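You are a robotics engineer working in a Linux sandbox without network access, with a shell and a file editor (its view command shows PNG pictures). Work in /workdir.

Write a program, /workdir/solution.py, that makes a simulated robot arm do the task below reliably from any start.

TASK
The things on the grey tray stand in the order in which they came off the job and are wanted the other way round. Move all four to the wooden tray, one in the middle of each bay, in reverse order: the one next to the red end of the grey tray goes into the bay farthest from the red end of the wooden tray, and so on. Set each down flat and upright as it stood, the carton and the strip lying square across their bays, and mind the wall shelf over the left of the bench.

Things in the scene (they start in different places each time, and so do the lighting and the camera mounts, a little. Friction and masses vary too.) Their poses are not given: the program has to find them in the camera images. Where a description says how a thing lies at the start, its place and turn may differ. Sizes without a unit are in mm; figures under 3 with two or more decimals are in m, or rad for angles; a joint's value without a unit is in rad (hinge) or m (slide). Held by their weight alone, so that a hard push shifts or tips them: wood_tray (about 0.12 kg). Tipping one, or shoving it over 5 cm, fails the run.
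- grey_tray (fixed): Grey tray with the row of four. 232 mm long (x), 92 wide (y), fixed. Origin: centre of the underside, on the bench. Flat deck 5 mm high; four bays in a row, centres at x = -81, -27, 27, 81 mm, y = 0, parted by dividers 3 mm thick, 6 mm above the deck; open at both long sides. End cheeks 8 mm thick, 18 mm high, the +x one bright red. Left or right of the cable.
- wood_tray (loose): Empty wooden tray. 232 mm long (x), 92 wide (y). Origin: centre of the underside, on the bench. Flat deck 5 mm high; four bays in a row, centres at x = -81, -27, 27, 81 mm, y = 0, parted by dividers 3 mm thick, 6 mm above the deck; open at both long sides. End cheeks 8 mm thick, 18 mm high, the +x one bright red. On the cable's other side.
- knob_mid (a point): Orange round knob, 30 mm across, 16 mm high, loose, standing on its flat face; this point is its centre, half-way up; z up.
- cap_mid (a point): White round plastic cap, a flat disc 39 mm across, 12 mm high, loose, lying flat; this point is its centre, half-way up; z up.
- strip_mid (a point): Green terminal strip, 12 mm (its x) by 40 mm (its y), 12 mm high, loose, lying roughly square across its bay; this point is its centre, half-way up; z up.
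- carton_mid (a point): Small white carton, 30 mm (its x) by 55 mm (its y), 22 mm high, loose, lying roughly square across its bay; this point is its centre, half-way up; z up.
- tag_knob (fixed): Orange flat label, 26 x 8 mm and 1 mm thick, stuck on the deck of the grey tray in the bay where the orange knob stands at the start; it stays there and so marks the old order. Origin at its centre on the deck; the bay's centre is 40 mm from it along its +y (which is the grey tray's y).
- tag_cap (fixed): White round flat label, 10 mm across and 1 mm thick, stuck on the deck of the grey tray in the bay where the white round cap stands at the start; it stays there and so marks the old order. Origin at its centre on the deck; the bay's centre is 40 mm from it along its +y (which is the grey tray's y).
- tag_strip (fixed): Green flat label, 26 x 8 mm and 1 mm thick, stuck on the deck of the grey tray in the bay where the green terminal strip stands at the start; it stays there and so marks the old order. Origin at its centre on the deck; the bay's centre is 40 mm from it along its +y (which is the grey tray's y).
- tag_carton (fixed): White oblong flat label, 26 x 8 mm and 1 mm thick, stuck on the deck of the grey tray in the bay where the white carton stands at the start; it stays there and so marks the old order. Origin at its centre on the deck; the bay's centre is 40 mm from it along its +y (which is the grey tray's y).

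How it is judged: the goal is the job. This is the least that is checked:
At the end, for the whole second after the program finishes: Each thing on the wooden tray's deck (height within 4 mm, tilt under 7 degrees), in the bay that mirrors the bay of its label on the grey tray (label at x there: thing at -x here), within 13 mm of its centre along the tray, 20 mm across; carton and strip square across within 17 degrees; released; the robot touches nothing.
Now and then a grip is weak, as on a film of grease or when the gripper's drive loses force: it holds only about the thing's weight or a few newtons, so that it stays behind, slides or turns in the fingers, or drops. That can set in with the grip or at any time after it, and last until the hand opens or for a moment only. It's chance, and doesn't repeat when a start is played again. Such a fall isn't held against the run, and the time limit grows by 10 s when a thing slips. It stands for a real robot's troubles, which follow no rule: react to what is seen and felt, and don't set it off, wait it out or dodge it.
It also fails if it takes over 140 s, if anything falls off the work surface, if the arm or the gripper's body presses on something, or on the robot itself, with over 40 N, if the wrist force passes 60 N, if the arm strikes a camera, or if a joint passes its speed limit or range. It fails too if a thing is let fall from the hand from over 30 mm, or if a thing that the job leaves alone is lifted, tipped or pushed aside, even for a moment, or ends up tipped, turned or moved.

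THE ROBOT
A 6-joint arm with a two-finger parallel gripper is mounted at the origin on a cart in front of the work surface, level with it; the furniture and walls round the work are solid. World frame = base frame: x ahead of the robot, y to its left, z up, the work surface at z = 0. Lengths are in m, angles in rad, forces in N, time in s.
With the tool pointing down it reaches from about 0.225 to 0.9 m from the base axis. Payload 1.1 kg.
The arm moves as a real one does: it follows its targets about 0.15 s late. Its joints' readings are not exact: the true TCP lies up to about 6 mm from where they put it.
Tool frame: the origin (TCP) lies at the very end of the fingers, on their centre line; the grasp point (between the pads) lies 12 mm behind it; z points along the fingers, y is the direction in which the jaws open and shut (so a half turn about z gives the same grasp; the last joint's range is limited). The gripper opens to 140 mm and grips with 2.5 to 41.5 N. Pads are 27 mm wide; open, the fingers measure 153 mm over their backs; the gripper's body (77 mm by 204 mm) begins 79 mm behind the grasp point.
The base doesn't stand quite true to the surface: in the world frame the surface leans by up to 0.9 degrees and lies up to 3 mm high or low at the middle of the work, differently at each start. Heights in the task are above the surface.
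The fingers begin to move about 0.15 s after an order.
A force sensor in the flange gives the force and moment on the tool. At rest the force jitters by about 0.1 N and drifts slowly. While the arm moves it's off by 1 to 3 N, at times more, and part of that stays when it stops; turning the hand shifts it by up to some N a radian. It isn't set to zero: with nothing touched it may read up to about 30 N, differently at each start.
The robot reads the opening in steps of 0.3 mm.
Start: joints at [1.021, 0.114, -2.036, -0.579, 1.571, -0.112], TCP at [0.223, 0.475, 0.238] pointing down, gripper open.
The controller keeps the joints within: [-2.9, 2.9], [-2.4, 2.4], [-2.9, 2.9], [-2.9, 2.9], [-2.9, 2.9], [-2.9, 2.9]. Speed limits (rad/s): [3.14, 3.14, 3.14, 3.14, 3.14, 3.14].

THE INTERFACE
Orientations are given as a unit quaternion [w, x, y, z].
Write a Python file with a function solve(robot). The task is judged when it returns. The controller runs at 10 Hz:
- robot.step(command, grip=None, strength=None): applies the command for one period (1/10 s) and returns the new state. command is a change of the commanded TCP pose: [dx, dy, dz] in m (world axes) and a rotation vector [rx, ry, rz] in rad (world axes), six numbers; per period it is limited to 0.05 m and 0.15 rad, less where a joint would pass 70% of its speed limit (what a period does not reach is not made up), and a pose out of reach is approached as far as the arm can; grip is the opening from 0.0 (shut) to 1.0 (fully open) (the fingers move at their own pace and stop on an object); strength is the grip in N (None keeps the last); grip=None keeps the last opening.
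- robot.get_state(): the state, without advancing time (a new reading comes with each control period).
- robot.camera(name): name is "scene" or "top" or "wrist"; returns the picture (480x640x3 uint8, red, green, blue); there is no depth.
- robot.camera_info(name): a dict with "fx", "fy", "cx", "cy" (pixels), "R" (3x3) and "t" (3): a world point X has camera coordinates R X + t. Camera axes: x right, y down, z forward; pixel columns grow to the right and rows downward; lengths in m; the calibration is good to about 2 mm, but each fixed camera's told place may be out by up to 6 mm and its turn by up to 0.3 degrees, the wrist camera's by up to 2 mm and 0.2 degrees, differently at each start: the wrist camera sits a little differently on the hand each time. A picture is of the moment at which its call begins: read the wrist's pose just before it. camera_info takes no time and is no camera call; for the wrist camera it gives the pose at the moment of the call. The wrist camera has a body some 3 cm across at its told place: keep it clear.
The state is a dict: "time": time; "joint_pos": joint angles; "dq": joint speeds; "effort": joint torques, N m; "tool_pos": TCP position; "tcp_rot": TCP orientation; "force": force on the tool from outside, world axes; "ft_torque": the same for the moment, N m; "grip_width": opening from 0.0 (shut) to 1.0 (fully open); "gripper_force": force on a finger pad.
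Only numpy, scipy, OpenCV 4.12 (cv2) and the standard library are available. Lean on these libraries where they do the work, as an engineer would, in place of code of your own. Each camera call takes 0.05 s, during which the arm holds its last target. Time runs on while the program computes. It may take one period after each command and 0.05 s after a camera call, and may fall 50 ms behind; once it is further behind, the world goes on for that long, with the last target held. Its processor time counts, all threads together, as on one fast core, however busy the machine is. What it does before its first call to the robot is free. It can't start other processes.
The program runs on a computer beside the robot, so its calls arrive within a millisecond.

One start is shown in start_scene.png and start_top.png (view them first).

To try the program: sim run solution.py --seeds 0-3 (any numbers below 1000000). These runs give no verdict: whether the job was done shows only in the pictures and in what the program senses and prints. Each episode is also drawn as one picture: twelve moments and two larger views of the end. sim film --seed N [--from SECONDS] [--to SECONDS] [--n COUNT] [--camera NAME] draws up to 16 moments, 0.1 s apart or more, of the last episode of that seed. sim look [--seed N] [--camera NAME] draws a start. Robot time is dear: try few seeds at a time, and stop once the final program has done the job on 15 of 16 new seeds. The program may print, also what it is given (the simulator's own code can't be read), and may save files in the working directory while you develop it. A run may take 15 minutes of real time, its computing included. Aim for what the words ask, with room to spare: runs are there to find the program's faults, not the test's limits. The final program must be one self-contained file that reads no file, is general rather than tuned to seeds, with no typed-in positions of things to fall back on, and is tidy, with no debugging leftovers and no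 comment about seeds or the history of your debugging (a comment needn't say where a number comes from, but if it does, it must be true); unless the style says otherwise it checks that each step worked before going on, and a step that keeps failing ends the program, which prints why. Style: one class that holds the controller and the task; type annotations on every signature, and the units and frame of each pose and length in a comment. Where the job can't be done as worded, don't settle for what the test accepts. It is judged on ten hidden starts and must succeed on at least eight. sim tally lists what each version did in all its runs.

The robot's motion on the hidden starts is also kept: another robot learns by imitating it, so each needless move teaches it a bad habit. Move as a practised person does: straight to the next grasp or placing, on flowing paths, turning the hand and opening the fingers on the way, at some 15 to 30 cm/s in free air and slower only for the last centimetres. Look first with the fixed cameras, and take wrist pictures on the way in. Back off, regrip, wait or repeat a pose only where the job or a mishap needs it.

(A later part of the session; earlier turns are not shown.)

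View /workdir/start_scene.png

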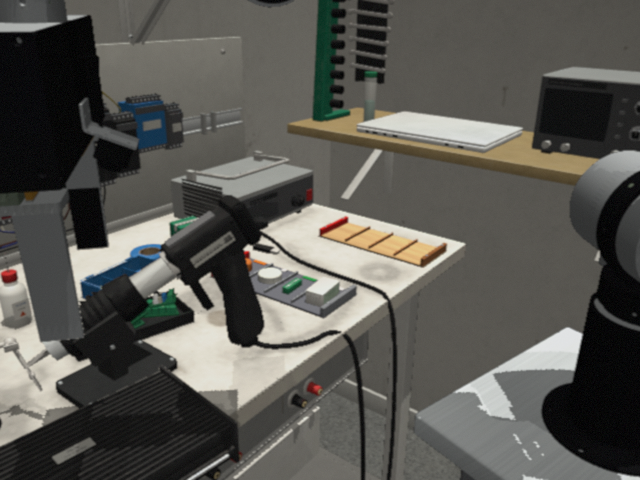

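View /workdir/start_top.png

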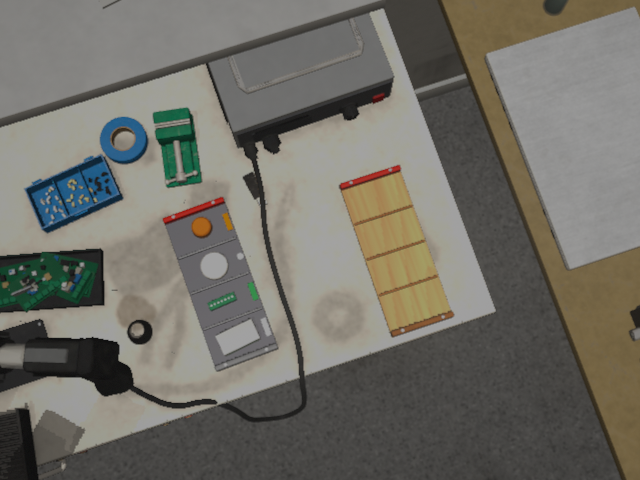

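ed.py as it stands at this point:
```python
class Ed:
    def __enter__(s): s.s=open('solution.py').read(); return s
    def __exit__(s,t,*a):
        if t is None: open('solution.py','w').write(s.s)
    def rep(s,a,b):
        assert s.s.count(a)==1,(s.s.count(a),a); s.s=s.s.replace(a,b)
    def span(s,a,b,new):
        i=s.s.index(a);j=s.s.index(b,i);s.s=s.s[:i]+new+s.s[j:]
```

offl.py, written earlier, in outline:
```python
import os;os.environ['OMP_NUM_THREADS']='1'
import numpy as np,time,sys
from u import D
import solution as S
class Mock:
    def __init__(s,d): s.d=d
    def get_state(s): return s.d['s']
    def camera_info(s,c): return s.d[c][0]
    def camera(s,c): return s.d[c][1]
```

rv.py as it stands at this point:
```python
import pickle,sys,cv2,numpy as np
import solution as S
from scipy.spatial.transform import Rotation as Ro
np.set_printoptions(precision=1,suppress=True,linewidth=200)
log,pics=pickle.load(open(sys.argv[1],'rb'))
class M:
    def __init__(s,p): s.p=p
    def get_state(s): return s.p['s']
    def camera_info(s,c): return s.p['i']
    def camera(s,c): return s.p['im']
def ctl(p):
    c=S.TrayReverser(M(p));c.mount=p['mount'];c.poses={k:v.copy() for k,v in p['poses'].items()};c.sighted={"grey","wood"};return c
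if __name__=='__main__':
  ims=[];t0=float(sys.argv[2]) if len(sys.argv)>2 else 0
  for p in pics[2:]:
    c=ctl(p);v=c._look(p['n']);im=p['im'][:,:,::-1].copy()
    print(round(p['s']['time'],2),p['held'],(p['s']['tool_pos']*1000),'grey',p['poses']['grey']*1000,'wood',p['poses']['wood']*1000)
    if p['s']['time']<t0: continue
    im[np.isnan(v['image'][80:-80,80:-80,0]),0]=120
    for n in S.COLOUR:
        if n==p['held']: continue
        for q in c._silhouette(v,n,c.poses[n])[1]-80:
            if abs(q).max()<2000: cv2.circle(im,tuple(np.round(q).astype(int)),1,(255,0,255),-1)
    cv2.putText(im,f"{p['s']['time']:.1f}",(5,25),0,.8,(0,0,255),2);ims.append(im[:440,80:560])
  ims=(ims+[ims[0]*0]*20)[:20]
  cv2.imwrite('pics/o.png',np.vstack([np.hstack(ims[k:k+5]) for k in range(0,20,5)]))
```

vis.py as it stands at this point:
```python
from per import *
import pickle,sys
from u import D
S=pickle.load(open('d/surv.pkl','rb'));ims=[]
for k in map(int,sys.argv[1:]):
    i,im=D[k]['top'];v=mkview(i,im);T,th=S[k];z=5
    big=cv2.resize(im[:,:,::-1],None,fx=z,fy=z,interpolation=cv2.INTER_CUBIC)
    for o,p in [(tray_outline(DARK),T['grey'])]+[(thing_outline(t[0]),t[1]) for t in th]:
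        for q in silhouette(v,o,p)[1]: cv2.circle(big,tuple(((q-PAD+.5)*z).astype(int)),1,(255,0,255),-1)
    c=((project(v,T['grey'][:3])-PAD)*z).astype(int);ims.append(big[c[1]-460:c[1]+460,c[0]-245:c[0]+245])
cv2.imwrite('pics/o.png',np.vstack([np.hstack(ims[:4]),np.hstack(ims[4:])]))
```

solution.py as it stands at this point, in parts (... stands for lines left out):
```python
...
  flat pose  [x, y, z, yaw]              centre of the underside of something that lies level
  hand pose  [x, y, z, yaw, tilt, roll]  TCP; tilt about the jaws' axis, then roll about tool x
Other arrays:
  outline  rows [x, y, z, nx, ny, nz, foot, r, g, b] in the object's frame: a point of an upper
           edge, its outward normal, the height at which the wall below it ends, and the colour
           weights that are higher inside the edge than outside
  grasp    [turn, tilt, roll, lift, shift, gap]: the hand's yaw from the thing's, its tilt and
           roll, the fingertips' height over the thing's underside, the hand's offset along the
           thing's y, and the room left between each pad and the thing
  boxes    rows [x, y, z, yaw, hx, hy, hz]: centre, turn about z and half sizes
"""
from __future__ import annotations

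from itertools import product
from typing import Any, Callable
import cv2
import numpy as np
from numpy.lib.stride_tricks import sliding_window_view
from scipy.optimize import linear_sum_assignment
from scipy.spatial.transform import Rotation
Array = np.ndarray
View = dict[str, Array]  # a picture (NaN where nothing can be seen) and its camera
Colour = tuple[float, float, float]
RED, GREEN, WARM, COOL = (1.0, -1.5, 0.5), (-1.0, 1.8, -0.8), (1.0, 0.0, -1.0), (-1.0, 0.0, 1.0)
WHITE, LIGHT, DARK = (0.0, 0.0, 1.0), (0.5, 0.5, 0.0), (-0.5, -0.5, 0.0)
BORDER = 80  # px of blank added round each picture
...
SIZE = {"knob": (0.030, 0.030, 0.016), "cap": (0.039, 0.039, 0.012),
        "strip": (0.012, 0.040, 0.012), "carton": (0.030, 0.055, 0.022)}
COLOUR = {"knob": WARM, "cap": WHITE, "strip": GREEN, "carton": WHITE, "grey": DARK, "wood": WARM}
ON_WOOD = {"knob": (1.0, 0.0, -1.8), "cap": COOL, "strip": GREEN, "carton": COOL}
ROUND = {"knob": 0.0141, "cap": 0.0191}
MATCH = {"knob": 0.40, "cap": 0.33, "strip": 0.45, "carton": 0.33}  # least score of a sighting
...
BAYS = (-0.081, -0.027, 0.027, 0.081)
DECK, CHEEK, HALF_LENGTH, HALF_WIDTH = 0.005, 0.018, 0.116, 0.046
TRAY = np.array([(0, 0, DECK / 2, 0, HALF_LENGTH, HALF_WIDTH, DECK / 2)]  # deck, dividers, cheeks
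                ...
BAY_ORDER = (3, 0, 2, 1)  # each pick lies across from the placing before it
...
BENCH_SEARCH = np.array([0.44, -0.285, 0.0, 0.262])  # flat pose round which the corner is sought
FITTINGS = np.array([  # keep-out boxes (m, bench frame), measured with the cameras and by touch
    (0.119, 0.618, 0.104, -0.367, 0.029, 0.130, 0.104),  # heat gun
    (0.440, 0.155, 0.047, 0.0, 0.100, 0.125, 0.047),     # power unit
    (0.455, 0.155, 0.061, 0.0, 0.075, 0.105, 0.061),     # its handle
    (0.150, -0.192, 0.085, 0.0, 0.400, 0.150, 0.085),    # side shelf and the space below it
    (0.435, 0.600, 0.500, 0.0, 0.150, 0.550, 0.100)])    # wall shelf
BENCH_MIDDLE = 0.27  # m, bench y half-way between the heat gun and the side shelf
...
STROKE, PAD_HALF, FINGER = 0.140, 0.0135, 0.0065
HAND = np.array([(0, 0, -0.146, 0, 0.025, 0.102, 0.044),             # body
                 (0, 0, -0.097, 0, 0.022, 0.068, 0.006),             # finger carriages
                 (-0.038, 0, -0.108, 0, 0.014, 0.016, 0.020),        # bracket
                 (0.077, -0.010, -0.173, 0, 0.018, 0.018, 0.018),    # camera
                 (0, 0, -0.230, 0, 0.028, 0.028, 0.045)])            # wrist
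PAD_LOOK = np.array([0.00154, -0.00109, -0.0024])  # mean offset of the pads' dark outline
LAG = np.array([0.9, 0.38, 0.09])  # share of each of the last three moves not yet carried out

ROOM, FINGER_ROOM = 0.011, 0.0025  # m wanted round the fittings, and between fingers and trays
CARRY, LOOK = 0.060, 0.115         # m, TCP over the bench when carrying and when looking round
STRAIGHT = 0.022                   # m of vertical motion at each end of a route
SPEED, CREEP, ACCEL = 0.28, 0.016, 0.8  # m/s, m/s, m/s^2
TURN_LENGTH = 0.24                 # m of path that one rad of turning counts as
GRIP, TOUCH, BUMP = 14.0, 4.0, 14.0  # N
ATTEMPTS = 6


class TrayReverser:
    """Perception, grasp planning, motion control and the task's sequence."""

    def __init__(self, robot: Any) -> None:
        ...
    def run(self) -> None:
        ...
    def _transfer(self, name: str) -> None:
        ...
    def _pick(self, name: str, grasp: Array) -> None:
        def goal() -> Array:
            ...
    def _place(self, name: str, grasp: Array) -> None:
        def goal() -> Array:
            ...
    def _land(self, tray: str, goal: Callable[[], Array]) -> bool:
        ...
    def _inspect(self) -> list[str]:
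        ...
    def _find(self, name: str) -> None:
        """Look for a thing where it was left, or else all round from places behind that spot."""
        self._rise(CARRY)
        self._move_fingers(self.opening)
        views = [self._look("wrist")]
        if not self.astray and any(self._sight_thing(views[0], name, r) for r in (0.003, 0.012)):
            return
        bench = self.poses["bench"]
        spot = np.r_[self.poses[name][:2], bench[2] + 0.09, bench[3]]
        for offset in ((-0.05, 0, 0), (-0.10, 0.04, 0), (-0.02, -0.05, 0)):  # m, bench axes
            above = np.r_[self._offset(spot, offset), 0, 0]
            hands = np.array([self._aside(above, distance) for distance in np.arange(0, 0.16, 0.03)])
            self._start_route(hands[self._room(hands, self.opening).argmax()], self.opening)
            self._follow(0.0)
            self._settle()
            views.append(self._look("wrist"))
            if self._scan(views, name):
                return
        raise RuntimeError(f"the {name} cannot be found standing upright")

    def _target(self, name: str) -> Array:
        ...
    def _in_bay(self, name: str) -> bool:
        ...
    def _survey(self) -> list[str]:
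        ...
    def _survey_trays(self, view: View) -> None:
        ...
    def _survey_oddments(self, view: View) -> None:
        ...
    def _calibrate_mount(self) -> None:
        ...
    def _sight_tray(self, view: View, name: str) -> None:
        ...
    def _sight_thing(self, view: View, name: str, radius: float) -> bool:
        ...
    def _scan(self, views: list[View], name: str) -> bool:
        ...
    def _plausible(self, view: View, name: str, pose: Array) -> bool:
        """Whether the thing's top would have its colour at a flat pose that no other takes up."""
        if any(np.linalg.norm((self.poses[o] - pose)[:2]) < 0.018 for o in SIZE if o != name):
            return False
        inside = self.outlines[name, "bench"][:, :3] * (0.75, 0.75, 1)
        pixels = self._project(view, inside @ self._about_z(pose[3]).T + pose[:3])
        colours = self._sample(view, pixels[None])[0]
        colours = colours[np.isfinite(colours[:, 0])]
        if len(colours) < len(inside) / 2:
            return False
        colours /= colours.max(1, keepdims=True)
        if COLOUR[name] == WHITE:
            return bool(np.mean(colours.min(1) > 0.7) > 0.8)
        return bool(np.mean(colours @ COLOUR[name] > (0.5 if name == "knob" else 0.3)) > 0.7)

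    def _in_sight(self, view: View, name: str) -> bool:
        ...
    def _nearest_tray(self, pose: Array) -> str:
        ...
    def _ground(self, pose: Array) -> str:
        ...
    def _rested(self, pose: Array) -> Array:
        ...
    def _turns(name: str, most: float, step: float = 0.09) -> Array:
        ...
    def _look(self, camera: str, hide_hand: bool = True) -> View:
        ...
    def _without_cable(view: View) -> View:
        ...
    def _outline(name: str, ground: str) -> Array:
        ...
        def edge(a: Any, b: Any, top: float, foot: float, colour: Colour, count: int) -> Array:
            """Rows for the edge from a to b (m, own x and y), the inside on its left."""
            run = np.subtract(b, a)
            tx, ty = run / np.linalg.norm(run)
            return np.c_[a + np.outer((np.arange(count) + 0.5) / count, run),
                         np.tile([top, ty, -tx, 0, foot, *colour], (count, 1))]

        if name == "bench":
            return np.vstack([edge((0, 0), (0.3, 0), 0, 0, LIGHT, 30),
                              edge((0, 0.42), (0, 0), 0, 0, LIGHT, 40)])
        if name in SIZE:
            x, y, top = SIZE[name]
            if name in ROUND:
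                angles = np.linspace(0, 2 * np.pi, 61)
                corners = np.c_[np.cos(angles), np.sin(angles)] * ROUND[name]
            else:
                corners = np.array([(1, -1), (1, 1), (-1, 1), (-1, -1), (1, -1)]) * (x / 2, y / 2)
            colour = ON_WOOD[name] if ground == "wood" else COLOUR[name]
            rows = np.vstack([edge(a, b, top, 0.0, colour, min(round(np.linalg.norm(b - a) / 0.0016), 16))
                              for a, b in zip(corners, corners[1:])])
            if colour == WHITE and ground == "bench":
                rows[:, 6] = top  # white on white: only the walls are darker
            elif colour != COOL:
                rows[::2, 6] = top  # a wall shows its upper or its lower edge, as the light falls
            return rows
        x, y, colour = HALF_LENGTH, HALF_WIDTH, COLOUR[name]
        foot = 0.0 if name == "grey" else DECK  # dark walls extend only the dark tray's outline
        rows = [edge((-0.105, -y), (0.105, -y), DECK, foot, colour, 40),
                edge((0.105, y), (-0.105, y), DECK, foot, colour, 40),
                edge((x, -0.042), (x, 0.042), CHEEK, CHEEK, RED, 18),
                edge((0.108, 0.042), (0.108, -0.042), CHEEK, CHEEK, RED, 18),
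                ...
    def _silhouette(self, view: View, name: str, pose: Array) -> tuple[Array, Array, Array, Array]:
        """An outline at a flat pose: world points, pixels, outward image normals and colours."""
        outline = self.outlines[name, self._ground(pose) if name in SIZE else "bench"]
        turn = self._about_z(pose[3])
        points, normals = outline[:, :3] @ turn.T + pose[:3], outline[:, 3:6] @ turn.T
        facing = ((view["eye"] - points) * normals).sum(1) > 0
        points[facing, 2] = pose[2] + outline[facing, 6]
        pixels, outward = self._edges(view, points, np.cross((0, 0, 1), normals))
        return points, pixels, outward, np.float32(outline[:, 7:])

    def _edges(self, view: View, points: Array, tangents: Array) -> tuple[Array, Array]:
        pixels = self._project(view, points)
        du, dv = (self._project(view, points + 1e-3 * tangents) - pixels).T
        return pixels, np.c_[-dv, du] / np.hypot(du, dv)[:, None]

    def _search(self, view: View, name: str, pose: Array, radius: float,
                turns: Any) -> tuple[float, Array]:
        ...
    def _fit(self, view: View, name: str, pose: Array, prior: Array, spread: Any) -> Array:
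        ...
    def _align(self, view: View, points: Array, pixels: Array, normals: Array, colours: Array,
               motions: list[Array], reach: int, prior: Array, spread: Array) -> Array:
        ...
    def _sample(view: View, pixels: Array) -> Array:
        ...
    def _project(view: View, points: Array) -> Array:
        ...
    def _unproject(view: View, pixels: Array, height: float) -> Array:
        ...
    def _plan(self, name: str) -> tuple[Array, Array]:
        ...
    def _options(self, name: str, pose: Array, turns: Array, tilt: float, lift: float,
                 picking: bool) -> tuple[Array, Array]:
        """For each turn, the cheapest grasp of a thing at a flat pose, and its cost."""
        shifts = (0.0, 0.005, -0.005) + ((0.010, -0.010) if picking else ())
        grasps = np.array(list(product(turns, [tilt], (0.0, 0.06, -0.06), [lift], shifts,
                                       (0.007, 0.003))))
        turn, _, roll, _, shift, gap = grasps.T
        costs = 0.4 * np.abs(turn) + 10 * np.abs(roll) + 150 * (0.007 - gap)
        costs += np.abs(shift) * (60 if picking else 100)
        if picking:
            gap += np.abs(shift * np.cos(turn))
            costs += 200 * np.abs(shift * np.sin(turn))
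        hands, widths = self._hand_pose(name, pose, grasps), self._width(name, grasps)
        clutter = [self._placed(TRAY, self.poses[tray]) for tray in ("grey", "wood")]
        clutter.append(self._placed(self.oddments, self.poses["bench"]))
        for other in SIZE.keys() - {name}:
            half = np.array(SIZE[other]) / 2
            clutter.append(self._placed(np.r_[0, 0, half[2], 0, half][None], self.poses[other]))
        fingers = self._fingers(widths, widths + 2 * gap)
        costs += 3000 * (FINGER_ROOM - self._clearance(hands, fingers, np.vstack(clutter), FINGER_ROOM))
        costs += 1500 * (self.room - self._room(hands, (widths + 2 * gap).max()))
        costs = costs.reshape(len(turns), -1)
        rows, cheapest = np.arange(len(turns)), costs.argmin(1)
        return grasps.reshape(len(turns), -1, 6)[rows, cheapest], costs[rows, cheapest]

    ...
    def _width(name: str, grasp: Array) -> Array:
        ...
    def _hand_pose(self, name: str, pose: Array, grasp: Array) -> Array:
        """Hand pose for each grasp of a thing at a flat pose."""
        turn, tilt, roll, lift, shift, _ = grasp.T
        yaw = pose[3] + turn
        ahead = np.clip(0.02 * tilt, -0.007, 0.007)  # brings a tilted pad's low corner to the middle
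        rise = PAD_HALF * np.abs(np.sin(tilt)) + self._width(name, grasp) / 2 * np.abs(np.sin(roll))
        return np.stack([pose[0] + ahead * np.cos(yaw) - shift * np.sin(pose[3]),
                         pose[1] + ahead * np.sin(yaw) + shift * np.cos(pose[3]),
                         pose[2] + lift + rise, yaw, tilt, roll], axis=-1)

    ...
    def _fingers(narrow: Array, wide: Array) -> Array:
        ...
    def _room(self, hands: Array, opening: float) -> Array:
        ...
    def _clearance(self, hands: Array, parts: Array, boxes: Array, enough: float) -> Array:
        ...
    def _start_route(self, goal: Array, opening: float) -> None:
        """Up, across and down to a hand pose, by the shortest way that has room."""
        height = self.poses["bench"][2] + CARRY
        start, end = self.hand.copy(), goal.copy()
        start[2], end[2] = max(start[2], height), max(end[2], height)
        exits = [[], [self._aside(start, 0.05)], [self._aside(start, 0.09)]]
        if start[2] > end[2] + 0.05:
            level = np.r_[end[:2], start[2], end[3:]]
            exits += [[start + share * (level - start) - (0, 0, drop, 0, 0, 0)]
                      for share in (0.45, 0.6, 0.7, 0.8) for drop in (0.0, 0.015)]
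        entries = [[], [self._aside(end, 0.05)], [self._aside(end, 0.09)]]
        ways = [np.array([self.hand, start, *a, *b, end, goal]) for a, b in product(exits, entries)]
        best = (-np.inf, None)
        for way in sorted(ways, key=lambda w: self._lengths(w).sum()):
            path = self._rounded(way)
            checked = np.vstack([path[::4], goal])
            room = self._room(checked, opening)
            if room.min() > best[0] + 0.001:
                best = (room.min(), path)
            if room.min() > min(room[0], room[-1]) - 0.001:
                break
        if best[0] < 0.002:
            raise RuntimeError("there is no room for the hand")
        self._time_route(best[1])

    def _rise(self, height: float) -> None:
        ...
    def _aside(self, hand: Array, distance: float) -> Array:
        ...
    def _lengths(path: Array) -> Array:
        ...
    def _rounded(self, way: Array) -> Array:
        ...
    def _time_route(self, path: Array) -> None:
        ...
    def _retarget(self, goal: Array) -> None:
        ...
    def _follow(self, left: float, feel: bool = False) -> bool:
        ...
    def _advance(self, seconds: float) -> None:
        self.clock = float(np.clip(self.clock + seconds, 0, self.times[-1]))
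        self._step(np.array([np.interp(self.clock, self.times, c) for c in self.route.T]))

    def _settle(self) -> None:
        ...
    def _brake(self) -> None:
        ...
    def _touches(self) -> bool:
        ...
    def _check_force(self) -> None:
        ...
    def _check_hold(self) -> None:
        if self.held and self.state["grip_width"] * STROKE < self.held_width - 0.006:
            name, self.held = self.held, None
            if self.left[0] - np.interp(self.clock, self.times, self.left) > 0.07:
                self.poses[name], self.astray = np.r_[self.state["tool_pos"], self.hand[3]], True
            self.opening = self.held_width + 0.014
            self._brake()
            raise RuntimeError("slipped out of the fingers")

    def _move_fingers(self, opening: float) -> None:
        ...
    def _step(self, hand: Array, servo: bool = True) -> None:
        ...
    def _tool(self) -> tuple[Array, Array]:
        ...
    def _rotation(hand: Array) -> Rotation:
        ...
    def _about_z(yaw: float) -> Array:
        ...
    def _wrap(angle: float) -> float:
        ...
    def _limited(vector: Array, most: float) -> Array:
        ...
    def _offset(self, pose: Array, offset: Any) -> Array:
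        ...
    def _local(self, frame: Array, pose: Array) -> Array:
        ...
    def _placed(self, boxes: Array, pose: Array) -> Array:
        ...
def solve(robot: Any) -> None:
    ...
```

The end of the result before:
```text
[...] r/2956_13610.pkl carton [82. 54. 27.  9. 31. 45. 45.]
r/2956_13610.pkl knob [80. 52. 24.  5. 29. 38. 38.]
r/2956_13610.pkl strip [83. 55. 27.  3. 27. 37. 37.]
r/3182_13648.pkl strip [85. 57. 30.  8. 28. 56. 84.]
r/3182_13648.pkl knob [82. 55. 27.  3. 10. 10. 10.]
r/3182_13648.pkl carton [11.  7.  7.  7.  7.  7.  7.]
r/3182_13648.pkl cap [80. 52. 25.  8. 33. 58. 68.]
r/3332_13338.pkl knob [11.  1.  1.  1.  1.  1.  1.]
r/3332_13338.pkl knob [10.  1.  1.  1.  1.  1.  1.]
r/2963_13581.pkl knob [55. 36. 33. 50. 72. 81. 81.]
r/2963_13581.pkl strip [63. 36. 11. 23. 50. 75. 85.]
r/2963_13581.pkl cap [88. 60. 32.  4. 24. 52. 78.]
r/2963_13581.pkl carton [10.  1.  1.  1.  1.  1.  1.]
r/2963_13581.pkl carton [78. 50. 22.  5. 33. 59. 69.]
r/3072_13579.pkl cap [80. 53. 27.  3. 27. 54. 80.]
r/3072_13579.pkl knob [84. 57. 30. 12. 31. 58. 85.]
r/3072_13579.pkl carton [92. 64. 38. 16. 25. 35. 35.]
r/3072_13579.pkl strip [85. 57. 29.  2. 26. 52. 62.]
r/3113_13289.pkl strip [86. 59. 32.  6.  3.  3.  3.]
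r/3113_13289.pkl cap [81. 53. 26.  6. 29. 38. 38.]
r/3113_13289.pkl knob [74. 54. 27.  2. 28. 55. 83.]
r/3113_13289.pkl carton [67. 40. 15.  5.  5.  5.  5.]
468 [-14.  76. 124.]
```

```bash
cd /workdir; python3 - <<'E'
from ed import Ed
with Ed() as e:
    e.span("            if self.left[0] - np.interp","            self.opening = self.held_width + 0.014",'''            spot = self._on_route(self.clock - 0.3)  # where the hand was when it let go
            if np.linalg.norm((spot - self.route[0])[:2]) > 0.012:
                self.poses[name], self.astray = spot[:4], True
''')
    e.rep('''        self._step(np.array([np.interp(self.clock, self.times, c) for c in self.route.T]))
''','''        self._step(self._on_route(self.clock))

    def _on_route(self, time: float) -> Array:
        """Hand pose at a time (s) along the route."""
        return np.array([np.interp(time, self.times, column) for column in self.route.T])
''')
    e.rep("np.mean(colours.min(1) > 0.7) > 0.8","np.mean(colours.min(1) > 0.68) > 0.6")
    e.rep("else 0.3)) > 0.7)","else 0.3)) > 0.5)")
    e.rep('''        if picking:
            gap += np.abs(shift * np.cos(turn))
            costs += 200 * np.abs(shift * np.sin(turn))
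''','''        if picking:
            gap += np.abs(shift)  # the closing fingers draw the thing to their middle
        else:
            costs += 600 * np.abs(shift * np.sin(turn))  # a bay leaves little room along the tray
''')
    e.rep("ahead * np.cos(yaw) - shift * np.sin(pose[3])","ahead * np.cos(yaw) - shift * np.sin(yaw)")
    e.rep("ahead * np.sin(yaw) + shift * np.cos(pose[3])","ahead * np.sin(yaw) + shift * np.cos(yaw)")
    e.rep("""the hand's offset along the
           thing's y, and""","""the hand's offset along the
           jaws, and""")
    e.rep("((-0.05, 0, 0), (-0.10, 0.04, 0), (-0.02, -0.05, 0))","((-0.04, 0, 0), (-0.02, -0.06, 0), (-0.09, 0.04, 0))")
E
cat > t5.py <<'E'
from offl import *
import itertools
from multiprocessing import Pool
def work(k):
    rng=np.random.default_rng(k);A=[]
    c=S.TrayReverser(Mock(D[k]));todo=c._survey();P0={a:b.copy() for a,b in c.poses.items()};h0=c.hand.copy();names=list(S.SIZE)
    for r in range(8):
        c.poses={a:b.copy() for a,b in P0.items()};c.hand=h0.copy();order=np.roll(names if r<4 else names[::-1],r)
        if r>=4:
            c.poses['grey'],c.poses['wood']=c.poses['wood'],c.poses['grey']
        for n,x in zip(order,S.BAYS):
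            c.poses[n]=c._offset(c.poses['grey'],(x+rng.uniform(-.004,.004),rng.uniform(-.006,.006),S.DECK));c.poses[n][3]+=rng.uniform(-.12,.12);c.bay[n]=-x
        c.todo=[str(order[b]) for b in S.BAY_ORDER];A+=show(c,True)
    return A
A=np.array(sum(Pool(4).map(work,range(len(D))),[]));print(len(A),A.min(0),A.max(0),(A[:,0]<.008).sum(),(A[:,1]<.002).sum(),(A[:,2]<.006).sum())
E
python3 t5.py | cut -c1-200 | tail -70
```

```text
    cap -0.081  | [  0. -20.   0.] [3.5 0.  7. ] room 11 f 3.5 route 5 3.6s | [-22. -20.  -3.] [3.5 5.  3. ] room 11 f 2.5 route 11 2.0s 0.08
    knob -0.081  | [0. 0. 0.] [3.5 0.  7. ] room 11 f 3.5 route 7 3.1s | [0. 0. 0.] [3.5 0.  7. ] room 11 f 3.5 route 11 2.0s 0.01
    cap -0.081  | [0. 0. 0.] [3.5 0.  7. ] room 11 f 3.5 route 7 2.9s | [0. 0. 0.] [3.5 0.  7. ] room 11 f 3.5 route 11 2.0s 0.01
    strip -0.081  | [0. 0. 0.] [3.5 0.  7. ] room 11 f 3.5 route 5 2.9s | [0. 0. 0.] [3.5 0.  7. ] room 11 f 3.5 route 11 2.0s 0.0
    carton -0.081  | [0. 0. 0.] [5. 0. 7.] room 11 f 5.0 route 5 2.9s | [0. 0. 0.] [5. 0. 7.] room 11 f 5.0 route 11 2.0s 0.0
    cap -0.081  | [ 0. 20.  0.] [3.5 0.  7. ] room 11 f 3.5 route 11 3.8s | [34. 20.  3.] [ 3.5 -5.   3. ] room 10 f 1.7 route 10 2.5s 0.18
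    cap 0.081  | [-90. -20.   3.] [3.5 0.  3. ] room 11 f -0.3 route 11 2.9s | [ 34. -20.  -3.] [3.5 0.  3. ] room 11 f 2.8 route 11 3.4s 0.19
    carton 0.027  | [0. 0. 0.] [5. 0. 7.] room 11 f 5.0 route 6 2.0s | [0. 0. 0.] [5. 0. 7.] room 11 f 5.0 route 11 1.9s 0.0
    knob 0.081  | [45. 20.  3.] [3.5 0.  3. ] room 11 f 2.0 route 11 2.0s | [ 0. 20.  0.] [3.5 0.  7. ] room 11 f 3.5 route 11 2.2s 0.16
    strip -0.081  | [0. 0. 0.] [3.5 0.  7. ] room 11 f 3.5 route 7 3.1s | [0. 0. 0.] [3.5 0.  7. ] room 11 f 3.5 route 11 1.9s 0.0
    cap -0.081  | [0. 0. 0.] [3.5 0.  7. ] room 11 f 3.5 route 7 3.0s | [0. 0. 0.] [3.5 0.  7. ] room 11 f 3.5 route 11 1.9s 0.01
    knob -0.081  | [0. 0. 0.] [3.5 0.  7. ] room 11 f 3.5 route 7 3.0s | [0. 0. 0.] [3.5 0.  7. ] room 11 f 3.5 route 11 1.9s 0.01
    cap -0.081  | [-22. -20.   0.] [3.5 0.  7. ] room 11 f 3.5 route -1000 0.0s | [-22. -20.  -3.] [3.5 5.  3. ] room 11 f 2.5 route 11 2.0s 0.09
2304 [ 0.008 -0.    -1.     0.002  0.   ] [0.011 0.005 0.011 0.2   0.036] 0 3 5
```

```bash
cd /workdir; python3 - <<'E'
from ed import Ed
with Ed() as e:
    e.span("            exits += [[start + share","        entries =",'''            exits += [[self._aside(start + share * (level - start), distance)]
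                      for share in (0.45, 0.6, 0.7, 0.8) for distance in (0.0, 0.05, 0.1, 0.15)]
''')
    e.rep("GRIP, TOUCH, BUMP = 14.0, 4.0","GRIP, TOUCH, BUMP = 14.0, 3.5")
E
python3 t5.py | cut -c1-200 | tail; sed -n 1,330p solution.py
```

```text
    cap -0.081  | [ 0. 20.  0.] [3.5 0.  7. ] room 11 f 3.5 route 11 3.8s | [34. 20.  3.] [ 3.5 -5.   3. ] room 10 f 1.7 route 10 2.5s 0.19
    cap 0.081  | [-90. -20.   3.] [3.5 0.  3. ] room 11 f -0.3 route 11 2.9s | [ 34. -20.  -3.] [3.5 0.  3. ] room 11 f 2.8 route 11 3.4s 0.21
    carton 0.027  | [0. 0. 0.] [5. 0. 7.] room 11 f 5.0 route 6 2.0s | [0. 0. 0.] [5. 0. 7.] room 11 f 5.0 route 11 1.9s 0.0
    knob 0.081  | [45. 20.  3.] [3.5 0.  3. ] room 11 f 2.0 route 11 2.0s | [ 0. 20.  0.] [3.5 0.  7. ] room 11 f 3.5 route 11 2.2s 0.27
2304 [ 0.008 -0.     0.006  0.002  0.001] [0.011 0.005 0.011 0.266 0.024] 0 3 1
"""Move four things from the grey tray to the wooden tray, in reverse order.

The top camera finds the bench, the trays and the things; the wrist camera refines them on the
way in. Each grasp is chosen so that the wide gripper body clears the bench's fittings.

Lengths are in m, angles in rad, forces in N, times in s. Poses are in the world frame:
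  flat pose  [x, y, z, yaw]              centre of the underside of something that lies level
  hand pose  [x, y, z, yaw, tilt, roll]  TCP; tilt about the jaws' axis, then roll about tool x
Other arrays:
  outline  rows [x, y, z, nx, ny, nz, foot, r, g, b] in the object's frame: a point of an upper
           edge, its outward normal, the height at which the wall below it ends, and the colour
           weights that are higher inside the edge than outside
  grasp    [turn, tilt, roll, lift, shift, gap]: the hand's yaw from the thing's, its tilt and
           roll, the fingertips' height over the thing's underside, the hand's offset along the
           jaws, and the room left between each pad and the thing
  boxes    rows [x, y, z, yaw, hx, hy, hz]: centre, turn about z and half sizes
"""
from __future__ import annotations

from itertools import product
from typing import Any, Callable

import cv2
import numpy as np
from numpy.lib.stride_tricks import sliding_window_view
from scipy.optimize import linear_sum_assignment
from scipy.spatial.transform import Rotation

Array = np.ndarray
View = dict[str, Array]  # a picture (NaN where nothing can be seen) and its camera
Colour = tuple[float, float, float]

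RED, GREEN, WARM, COOL = (1.0, -1.5, 0.5), (-1.0, 1.8, -0.8), (1.0, 0.0, -1.0), (-1.0, 0.0, 1.0)
WHITE, LIGHT, DARK = (0.0, 0.0, 1.0), (0.5, 0.5, 0.0), (-0.5, -0.5, 0.0)
BORDER = 80  # px of blank added round each picture

# Things: size (m, own x, y, z), colour, and for the round ones the radius of the flat top (m).
SIZE = {"knob": (0.030, 0.030, 0.016), "cap": (0.039, 0.039, 0.012),
        "strip": (0.012, 0.040, 0.012), "carton": (0.030, 0.055, 0.022)}
COLOUR = {"knob": WARM, "cap": WHITE, "strip": GREEN, "carton": WHITE, "grey": DARK, "wood": WARM}
ON_WOOD = {"knob": (1.0, 0.0, -1.8), "cap": COOL, "strip": GREEN, "carton": COOL}
ROUND = {"knob": 0.0141, "cap": 0.0191}
MATCH = {"knob": 0.40, "cap": 0.33, "strip": 0.45, "carton": 0.33}  # least score of a sighting

# Trays (m, tray frame).
BAYS = (-0.081, -0.027, 0.027, 0.081)
DECK, CHEEK, HALF_LENGTH, HALF_WIDTH = 0.005, 0.018, 0.116, 0.046
TRAY = np.array([(0, 0, DECK / 2, 0, HALF_LENGTH, HALF_WIDTH, DECK / 2)]  # deck, dividers, cheeks
                + [(x, 0, 0.0055, 0, 0.0015, HALF_WIDTH, 0.0055) for x in (-0.054, 0, 0.054)]
                + [(x, 0, CHEEK / 2, 0, 0.004, HALF_WIDTH, CHEEK / 2) for x in (-0.112, 0.112)])
BAY_ORDER = (3, 0, 2, 1)  # each pick lies across from the placing before it

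# The bench frame: origin at its front right corner, x towards the wall, y to the left.
BENCH_SEARCH = np.array([0.44, -0.285, 0.0, 0.262])  # flat pose round which the corner is sought
FITTINGS = np.array([  # keep-out boxes (m, bench frame), measured with the cameras and by touch
    (0.119, 0.618, 0.104, -0.367, 0.029, 0.130, 0.104),  # heat gun
    (0.440, 0.155, 0.047, 0.0, 0.100, 0.125, 0.047),     # power unit
    (0.455, 0.155, 0.061, 0.0, 0.075, 0.105, 0.061),     # its handle
    (0.150, -0.192, 0.085, 0.0, 0.400, 0.150, 0.085),    # side shelf and the space below it
    (0.435, 0.600, 0.500, 0.0, 0.150, 0.550, 0.100)])    # wall shelf
BENCH_MIDDLE = 0.27  # m, bench y half-way between the heat gun and the side shelf

# The hand (m, tool frame).
STROKE, PAD_HALF, FINGER = 0.140, 0.0135, 0.0065
HAND = np.array([(0, 0, -0.146, 0, 0.025, 0.102, 0.044),             # body
                 (0, 0, -0.097, 0, 0.022, 0.068, 0.006),             # finger carriages
                 (-0.038, 0, -0.108, 0, 0.014, 0.016, 0.020),        # bracket
                 (0.077, -0.010, -0.173, 0, 0.018, 0.018, 0.018),    # camera
                 (0, 0, -0.230, 0, 0.028, 0.028, 0.045)])            # wrist
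PAD_LOOK = np.array([0.00154, -0.00109, -0.0024])  # mean offset of the pads' dark outline
LAG = np.array([0.9, 0.38, 0.09])  # share of each of the last three moves not yet carried out

ROOM, FINGER_ROOM = 0.011, 0.0025  # m wanted round the fittings, and between fingers and trays
CARRY, LOOK = 0.060, 0.115         # m, TCP over the bench when carrying and when looking round
STRAIGHT = 0.022                   # m of vertical motion at each end of a route
SPEED, CREEP, ACCEL = 0.28, 0.016, 0.8  # m/s, m/s, m/s^2
TURN_LENGTH = 0.24                 # m of path that one rad of turning counts as
GRIP, TOUCH, BUMP = 14.0, 3.5, 14.0  # N
ATTEMPTS = 6


class TrayReverser:
    """Perception, grasp planning, motion control and the task's sequence."""

    def __init__(self, robot: Any) -> None:
        self.robot = robot
        self.state = robot.get_state()
        position, rotation = self._tool()
        yaw = np.arctan2(rotation[1, 0], rotation[0, 0])
        self.hand = np.r_[position, yaw, 0.0, 0.0]  # hand pose last asked for
        self.sent = (position, Rotation.from_matrix(rotation))  # the controller's target
        self.moves = np.zeros((3, 3))  # m, world: the last three moves, newest first
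        self.trim = np.zeros(3)  # m, world: added to the target to cancel the servo's offset
        self.free_force = np.array(self.state["force"])  # N, world: reading with nothing touched
        self.opening = STROKE  # m
        self.route = self.hand[None]  # hand poses
        self.times = self.left = np.zeros(1)  # s from the route's start; m still to go
        self.clock = self.stamp = 0.0  # s along the route; robot time of the last step on it
        self.mount = np.zeros(3)  # m, tool frame: correction of the wrist camera's place
        self.poses: dict[str, Array] = {}  # flat poses of the bench, the trays and the things
        self.bay: dict[str, float] = {}  # m, wooden tray's x at which each thing belongs
        self.outlines = {(name, ground): self._outline(name, ground) for name in [*COLOUR, "bench"]
                         for ground in ("grey", "wood", "bench")}
        self.sighted: set[str] = set()  # trays that the wrist camera has seen
        self.oddments = np.zeros((0, 7))  # boxes, bench frame: small loose items to leave alone
        self.wary = False  # after a mishap the hand lands more slowly
        self.astray = False  # whether the thing in work may be far from its last known pose
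        self.held: str | None = None
        self.held_width = 0.0  # m
        self.room = ROOM  # m, grows after a bump

    # ---------------------------------------------------------------- the task

    def run(self) -> None:
        """Do the job. Raises RuntimeError, with the reason, if it has to give up."""
        todo = self._survey()
        self._calibrate_mount()
        for _ in range(ATTEMPTS):
            for name in todo:
                self._transfer(name)
            todo = self._inspect()
            if not todo:
                return
        raise RuntimeError(f"still out of place: {', '.join(todo)}")

    def _transfer(self, name: str) -> None:
        """Bring one thing to its bay, starting again from wherever a mishap leaves it."""
        for attempt in range(ATTEMPTS):
            self.wary = attempt > 0
            try:
                if not self.held:
                    pick, place = self._plan(name)
                    self._pick(name, pick)
                self._place(name, place)
                return
            except RuntimeError as mishap:
                print(f"{name}: {mishap}")
            if not self.held:
                self._find(name)
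                if self._in_bay(name):
                    return
        raise RuntimeError(f"the {name} is not in its bay after {ATTEMPTS} attempts")

    def _pick(self, name: str, grasp: Array) -> None:
        def goal() -> Array:
            return self._hand_pose(name, self.poses[name], grasp)

        width = float(self._width(name, grasp))
        opening = width + 2 * grasp[5]
        self.astray = True
        self._start_route(goal(), opening)
        if self.hand[2] < CARRY / 2:
            self._follow(self.left[0] - STRAIGHT)
        self.opening = opening
        touched = self._land(self._nearest_tray(self.poses[name]), goal)
        if touched and self.hand[2] - self.route[-1, 2] > SIZE[name][2] - grasp[3] - 0.003:
            raise RuntimeError("a finger came down on something")
        self._move_fingers(0.0)
        self.held_width = self.state["grip_width"] * STROKE
        if abs(self.held_width - width) > 0.004:
            self._move_fingers(opening)
            raise RuntimeError(f"the fingers closed to {self.held_width * 1000:.0f} mm")
        self.held, self.astray = name, False

    def _place(self, name: str, grasp: Array) -> None:
        def goal() -> Array:
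            return self._hand_pose(name, self._target(name), grasp)

        self._start_route(goal(), self.held_width)
        touched = self._land("wood", goal)
        for _ in range(5):
            if touched:
                break
            self._step(self.hand - (0, 0, 0.0012, 0, 0, 0))
            touched = self._touches()
        self.held = None
        self._move_fingers(self.held_width + 2 * min(grasp[5], 0.006))
        view = self._look("wrist")
        self._sight_tray(view, "wood")
        self.poses[name] = self._target(name)
        if not self._sight_thing(view, name, 0.012) or not self._in_bay(name):
            raise RuntimeError("not seen in the middle of its bay after the release")

    def _land(self, tray: str, goal: Callable[[], Array]) -> bool:
        """Finish the route, aiming it by wrist pictures of the tray; True if it ends on a touch."""
        for left in (0.03,) if tray in self.sighted else (0.12, 0.03):  # m still to go
            self._follow(left)
            self._sight_tray(self._look("wrist"), tray)
            self._retarget(goal())
        if tray not in self.sighted:
            self._brake()
            raise RuntimeError(f"the wrist camera does not see the {tray} tray")
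        return self._follow(0.0, feel=True)

    def _inspect(self) -> list[str]:
        """Lift the hand clear and return the things that are not in their bays."""
        self._rise(LOOK)
        view = self._look("wrist")
        self._sight_tray(view, "wood")
        for name in self.bay:
            if self._in_sight(view, name) and not self._sight_thing(view, name, 0.012):
                self._find(name)
        return [name for name in self.bay if not self._in_bay(name)]

    def _find(self, name: str) -> None:
        """Look for a thing where it was left, or else all round from places behind that spot."""
        self._rise(CARRY)
        self._move_fingers(self.opening)
        views = [self._look("wrist")]
        if not self.astray and any(self._sight_thing(views[0], name, r) for r in (0.003, 0.012)):
            return
        bench = self.poses["bench"]
        spot = np.r_[self.poses[name][:2], bench[2] + 0.09, bench[3]]
        for offset in ((-0.04, 0, 0), (-0.02, -0.06, 0), (-0.09, 0.04, 0)):  # m, bench axes
            above = np.r_[self._offset(spot, offset), 0, 0]
            hands = np.array([self._aside(above, distance) for distance in np.arange(0, 0.16, 0.03)])
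            self._start_route(hands[self._room(hands, self.opening).argmax()], self.opening)
            self._follow(0.0)
            self._settle()
            views.append(self._look("wrist"))
            if self._scan(views, name):
                return
        raise RuntimeError(f"the {name} cannot be found standing upright")

    def _target(self, name: str) -> Array:
        """Flat pose in which the thing belongs."""
        return self._offset(self.poses["wood"], (self.bay[name], 0, DECK))

    def _in_bay(self, name: str) -> bool:
        along, across, _ = self._local(self._target(name), self.poses[name])
        turn = 0.0 if name in ROUND else self._wrap(self.poses[name][3] - self.poses["wood"][3])
        slack = min((0.050 - SIZE[name][0]) / 2, 0.008)  # m, keeps it off the dividers
        return abs(along) < slack and abs(across) < 0.012 and abs(turn) < 0.17

    # ---------------------------------------------------------------- finding things

    def _survey(self) -> list[str]:
        """Map the scene with the top camera; return the things in the order of moving."""
        view = self._look("top")
        score, bench = self._search(view, "bench", BENCH_SEARCH, 0.025, (0.0,))
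        if score < 0.4:
            raise RuntimeError("the bench's corner is not seen")
        self.poses["bench"] = self._fit(view, "bench", bench, bench, (0.01, 0.01, 1e-5, 0.1))
        self._survey_trays(self._without_cable(view))
        self._survey_oddments(view)
        names = list(SIZE)
        found = [[self._search(view, name, self._offset(self.poses["grey"], (x, 0, DECK)), 0.012,
                               self._turns(name, 0.27)) for name in names] for x in BAYS]
        scores = np.array([[score for score, _ in row] for row in found])
        chosen = linear_sum_assignment(-scores)[1]
        for bay, column in enumerate(chosen):
            name, (score, pose) = names[column], found[bay][column]
            if score < 0.35:
                raise RuntimeError(f"the {name} is not seen on the grey tray")
            self.poses[name] = self._fit(view, name, pose, pose, (0.01, 0.01, 1e-5, 0.2))
            self.bay[name] = -BAYS[bay]
        return [names[chosen[bay]] for bay in BAY_ORDER]

    def _survey_trays(self, view: View) -> None:
        """Find each tray from its red cheek; the warmer deck is the wooden one."""
        log = np.nan_to_num(np.log(view["image"]))
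        red = cv2.morphologyEx(np.uint8(log @ RED > 0.6), cv2.MORPH_CLOSE, np.ones((15, 15)))
        trays = []
        for contour in cv2.findContours(red, cv2.RETR_EXTERNAL, cv2.CHAIN_APPROX_SIMPLE)[0]:
            points = self._unproject(view, contour[:, 0], CHEEK)[:, :2]
            centre, (a, b), angle = cv2.minAreaRect(np.float32(points))
            if not (0.06 < max(a, b) < 0.11 and min(a, b) < 0.022):
                continue
            yaw = self._wrap(np.radians(angle) + (np.pi / 2 if a > b else 0.0))
            guesses = [self._offset(np.r_[centre, 0, yaw + flip], (0.004 - HALF_LENGTH, 0, 0))
                       for flip in (0, np.pi)]
            _, pose = max((self._search(view, name, guess, 0.012, np.linspace(-0.075, 0.075, 7))
                           for name in ("grey", "wood") for guess in guesses), key=lambda f: f[0])
            deck = [self._offset(pose, (x, 0.035, DECK))[:3] for x in np.linspace(-0.1, 0.1, 25)]
            u, v = self._project(view, np.array(deck)).round().astype(int).T
            trays.append((np.mean(log[v, u] @ WARM), pose))
        if len(trays) != 2:
            raise RuntimeError(f"{len(trays)} trays are seen instead of two")
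        for name, (_, pose) in zip(("grey", "wood"), sorted(trays, key=lambda t: t[0])):
            self.poses[name] = self._fit(view, name, pose, pose, (0.01, 0.01, 1e-5, 0.1))

    def _survey_oddments(self, view: View) -> None:
        """Box in the small dark items that lie on the bench, so that the fingers miss them."""
        bright = np.nan_to_num(view["image"].max(2))
        dark = cv2.morphologyEx(np.uint8(bright < 0.46 * np.percentile(bright, 90)), cv2.MORPH_OPEN,
                                np.ones((3, 3)))
        bench, boxes = self.poses["bench"], []
        for contour in cv2.findContours(dark, cv2.RETR_LIST, cv2.CHAIN_APPROX_SIMPLE)[0]:
            points = self._unproject(view, contour[:, 0], 0.01)[:, :2]
            centre, (a, b), angle = cv2.minAreaRect(np.float32(points))
            pose = np.r_[centre, 0.017, 0]
            if 0.012 < min(a, b) and max(a, b) < 0.06 and self._ground(pose) == "bench":
                half = np.array([a, b]) / 2 + 0.002
                half[half > 1.5 * half.min()] += 0.01  # an oblong item may have a bright end
                boxes.append([*self._local(bench, pose), np.radians(angle) - bench[3], *half, 0.017])
        self.oddments = np.reshape(boxes, (-1, 7))

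    def _calibrate_mount(self) -> None:
        """Correct the wrist camera's place from where it sees the black pads of the open hand."""
        view = self._look("wrist", hide_hand=False)
        position, rotation = self._tool()
        points, tangents = [], []
        for side in (-1, 1):
            corners = np.array([(x * 0.01333, side * STROKE / 2, z) for x, z in
                                ((1, -0.055), (1, 0), (-1, 0), (-1, -0.055))]) + PAD_LOOK
            for a, b in zip(corners, corners[1:]):
                points += list(a + np.outer(np.linspace(0.12, 0.88, 12), b - a))
                tangents += [(b - a) * side] * 12
        shift = np.zeros(3)  # m, tool frame
        for reach in (7, 4, 2):
            world = (np.array(points) + shift) @ rotation.T + position
            pixels, normals = self._edges(view, world, np.array(tangents) @ rotation.T)
            shift += self._align(view, world, pixels, normals, np.tile(DARK, (len(world), 1)),
                                 list(rotation.T), reach, -shift, np.full(3, 0.002))
        self.mount = -np.clip(shift, -0.003, 0.003)

    def _sight_tray(self, view: View, name: str) -> None:
        """Refine a tray's pose, and with it the things on it; at first, the whole map."""
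        view = self._without_cable(view)
        old, known = self.poses[name], name in self.sighted
        score, pose = self._search(view, name, old, 0.007 if known else 0.02, (0.0, -0.02, 0.02))
        if score < 0.2:
            return
        spread = (0.002, 0.002, 0.0015, 0.01) if known else (0.01, 0.01, 0.003, 0.02)
        pose = self._fit(view, name, pose, old, spread)
        for key, other in list(self.poses.items()):
            if key in SIZE and self._ground(other) == name:
                self.poses[key] = self._offset(pose, self._local(old, other))
                self.poses[key][3] += other[3] - old[3]
            elif not self.sighted:
```

```bash
cd /workdir; python3 - <<'E'
from ed import Ed
with Ed() as e:
    e.rep("""the height at which the wall below it ends, and the colour
           weights that are higher inside the edge than outside""","""the height at which it shows when the wall below it faces the
           camera (NaN: not to be used then), and colour weights that are higher inside than out""")
    e.rep("(x, 0.042), CHEEK, CHEEK, RED, 18)","(x, 0.042), CHEEK, np.nan, RED, 24)")
    e.rep("(0.108, -0.042), CHEEK, CHEEK, RED, 18)","(0.108, -0.042), CHEEK, np.nan, RED, 24)")
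    e.span("        facing = ((view","    def _edges",'''        sight = view["eye"] - points
        facing = (sight * normals).sum(1) > 0.03 * sight[:, 2]
        points[facing, 2] = pose[2] + outline[facing, 6]
        used = np.isfinite(points[:, 2])
        pixels, outward = self._edges(view, points[used], np.cross((0, 0, 1), normals[used]))
        return points[used], pixels, outward, np.float32(outline[used, 7:])

''')
    e.rep("        self.held, self.astray = name, False\n","        self.poses[name][:2] += grasp[4] * self._about_z(self.hand[3])[:2, 1]\n        self.held, self.astray = name, False\n")
    e.rep("            if score < 0.35:\n","            if score < 0.28:\n")
E
cat > t6.py <<'E'
from offl import *
import pickle,glob,itertools
orig=S.linear_sum_assignment;M=[]
def spy(m):
    s=sorted(-m[range(4),p].sum() for p in itertools.permutations(range(4)));r=orig(m);M.append([*(-m[r])[np.argsort(r[1])],s[-1]-s[-2]]);return r
S.linear_sum_assignment=spy;old=pickle.load(open('d/surv.pkl','rb'));E=[]
for d,(T,th) in zip(D,old):
    c=S.TrayReverser(Mock(d));c._survey();E.append(np.r_[(c.poses['grey']-T['grey'])[[0,1,3]],(c.poses['wood']-T['wood'])[[0,1,3]],max(np.linalg.norm((c.poses[t[0]]-t[1])[:2]) for t in th)]*1000)
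print(np.min(M,0),np.median(M,0));print(np.mean(E,0),np.std(E,0),np.abs(E).max(0))
sys.argv=['','old/3332_13338.pkl']
import rv
for f in sorted(glob.glob('r/*.pkl')):
    log,pics=pickle.load(open(f,'rb'));c=S.TrayReverser(rv.M(pics[0]));c._survey();c.mount=pics[3]['mount'];X=[];P0={n:c.poses[n].copy() for n in S.SIZE};g0=c.poses['grey'].copy();Z=[]
    for p in pics[2:]:
        if c._ground(np.r_[p['s']['tool_pos'],0])!='grey' and c.sighted: continue
        c.robot=rv.M(p);c.state=p['s'];v=c._look('wrist');c._sight_tray(v,'grey');X.append(c.poses['grey']*1000)
        for n in ('knob','strip'):
            q=c.poses[n].copy()
            if c._in_sight(v,n) and c._sight_thing(v,n,.004): Z.append(c._local(q,c.poses[n])[:2]*1000)
            c.poses[n]=q
    print(f,len(X),np.ptp(X[1:],axis=0).round(1),'thing-vs-map',np.mean(Z,0).round(1) if Z else '',np.abs(Z).max(0).round(1) if Z else '')
E
python3 t6.py
```

```text
[0.83  0.535 0.787 0.491 0.309] [0.877 0.71  0.822 0.656 0.54 ]
[-0.113 -0.02   0.112 -1.641 -0.334 -0.08   2.206] [0.739 0.223 1.572 1.077 0.282 3.224 1.853] [ 1.873  0.654  4.093  3.58   1.183 11.044  8.002]
r/2956_13610.pkl 7 [2.5 1.9 4.  7.6] thing-vs-map [ 0.5 -0.6] [1.4 1.9]
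r/2963_13581.pkl 7 [0.7 1.  0.5 1.8] thing-vs-map [0.1 0.2] [0.2 0.5]
r/3018_13518.pkl 11 [1.  1.3 1.8 5.2] thing-vs-map [-0.3  1.1] [1.1 2.8]
r/3072_13579.pkl 6 [0.3 0.8 1.3 5.3] thing-vs-map [0.2 0.2] [0.4 0.5]
r/3113_13289.pkl 10 [0.5 0.5 0.7 3. ] thing-vs-map [0.1 0.1] [2.5 1.2]
r/3138_13551.pkl 5 [0.6 0.5 0.6 3.3] thing-vs-map [0.9 0.1] [1.1 0.1]
r/3182_13648.pkl 7 [0.8 0.5 0.6 1.5] thing-vs-map [-0.1 -0. ] [0.2 0.3]
r/3199_13396.pkl 4 [0.1 0.5 0.6 1.5] thing-vs-map [ 0.4 -0.1] [0.4 0.1]
r/3332_13338.pkl 9 [0.4 0.4 0.6 1.1] thing-vs-map [0.2 1.4] [0.7 2.2]
r/3359_13349.pkl 5 [0.2 0.5 1.2 3.5] thing-vs-map [ 0.  -0.1] [0.6 0.6]
r/3359_13565.pkl 4 [0.2 1.4 0.4 5.1] thing-vs-map [-0.6 -0.9] [0.6 0.9]
```

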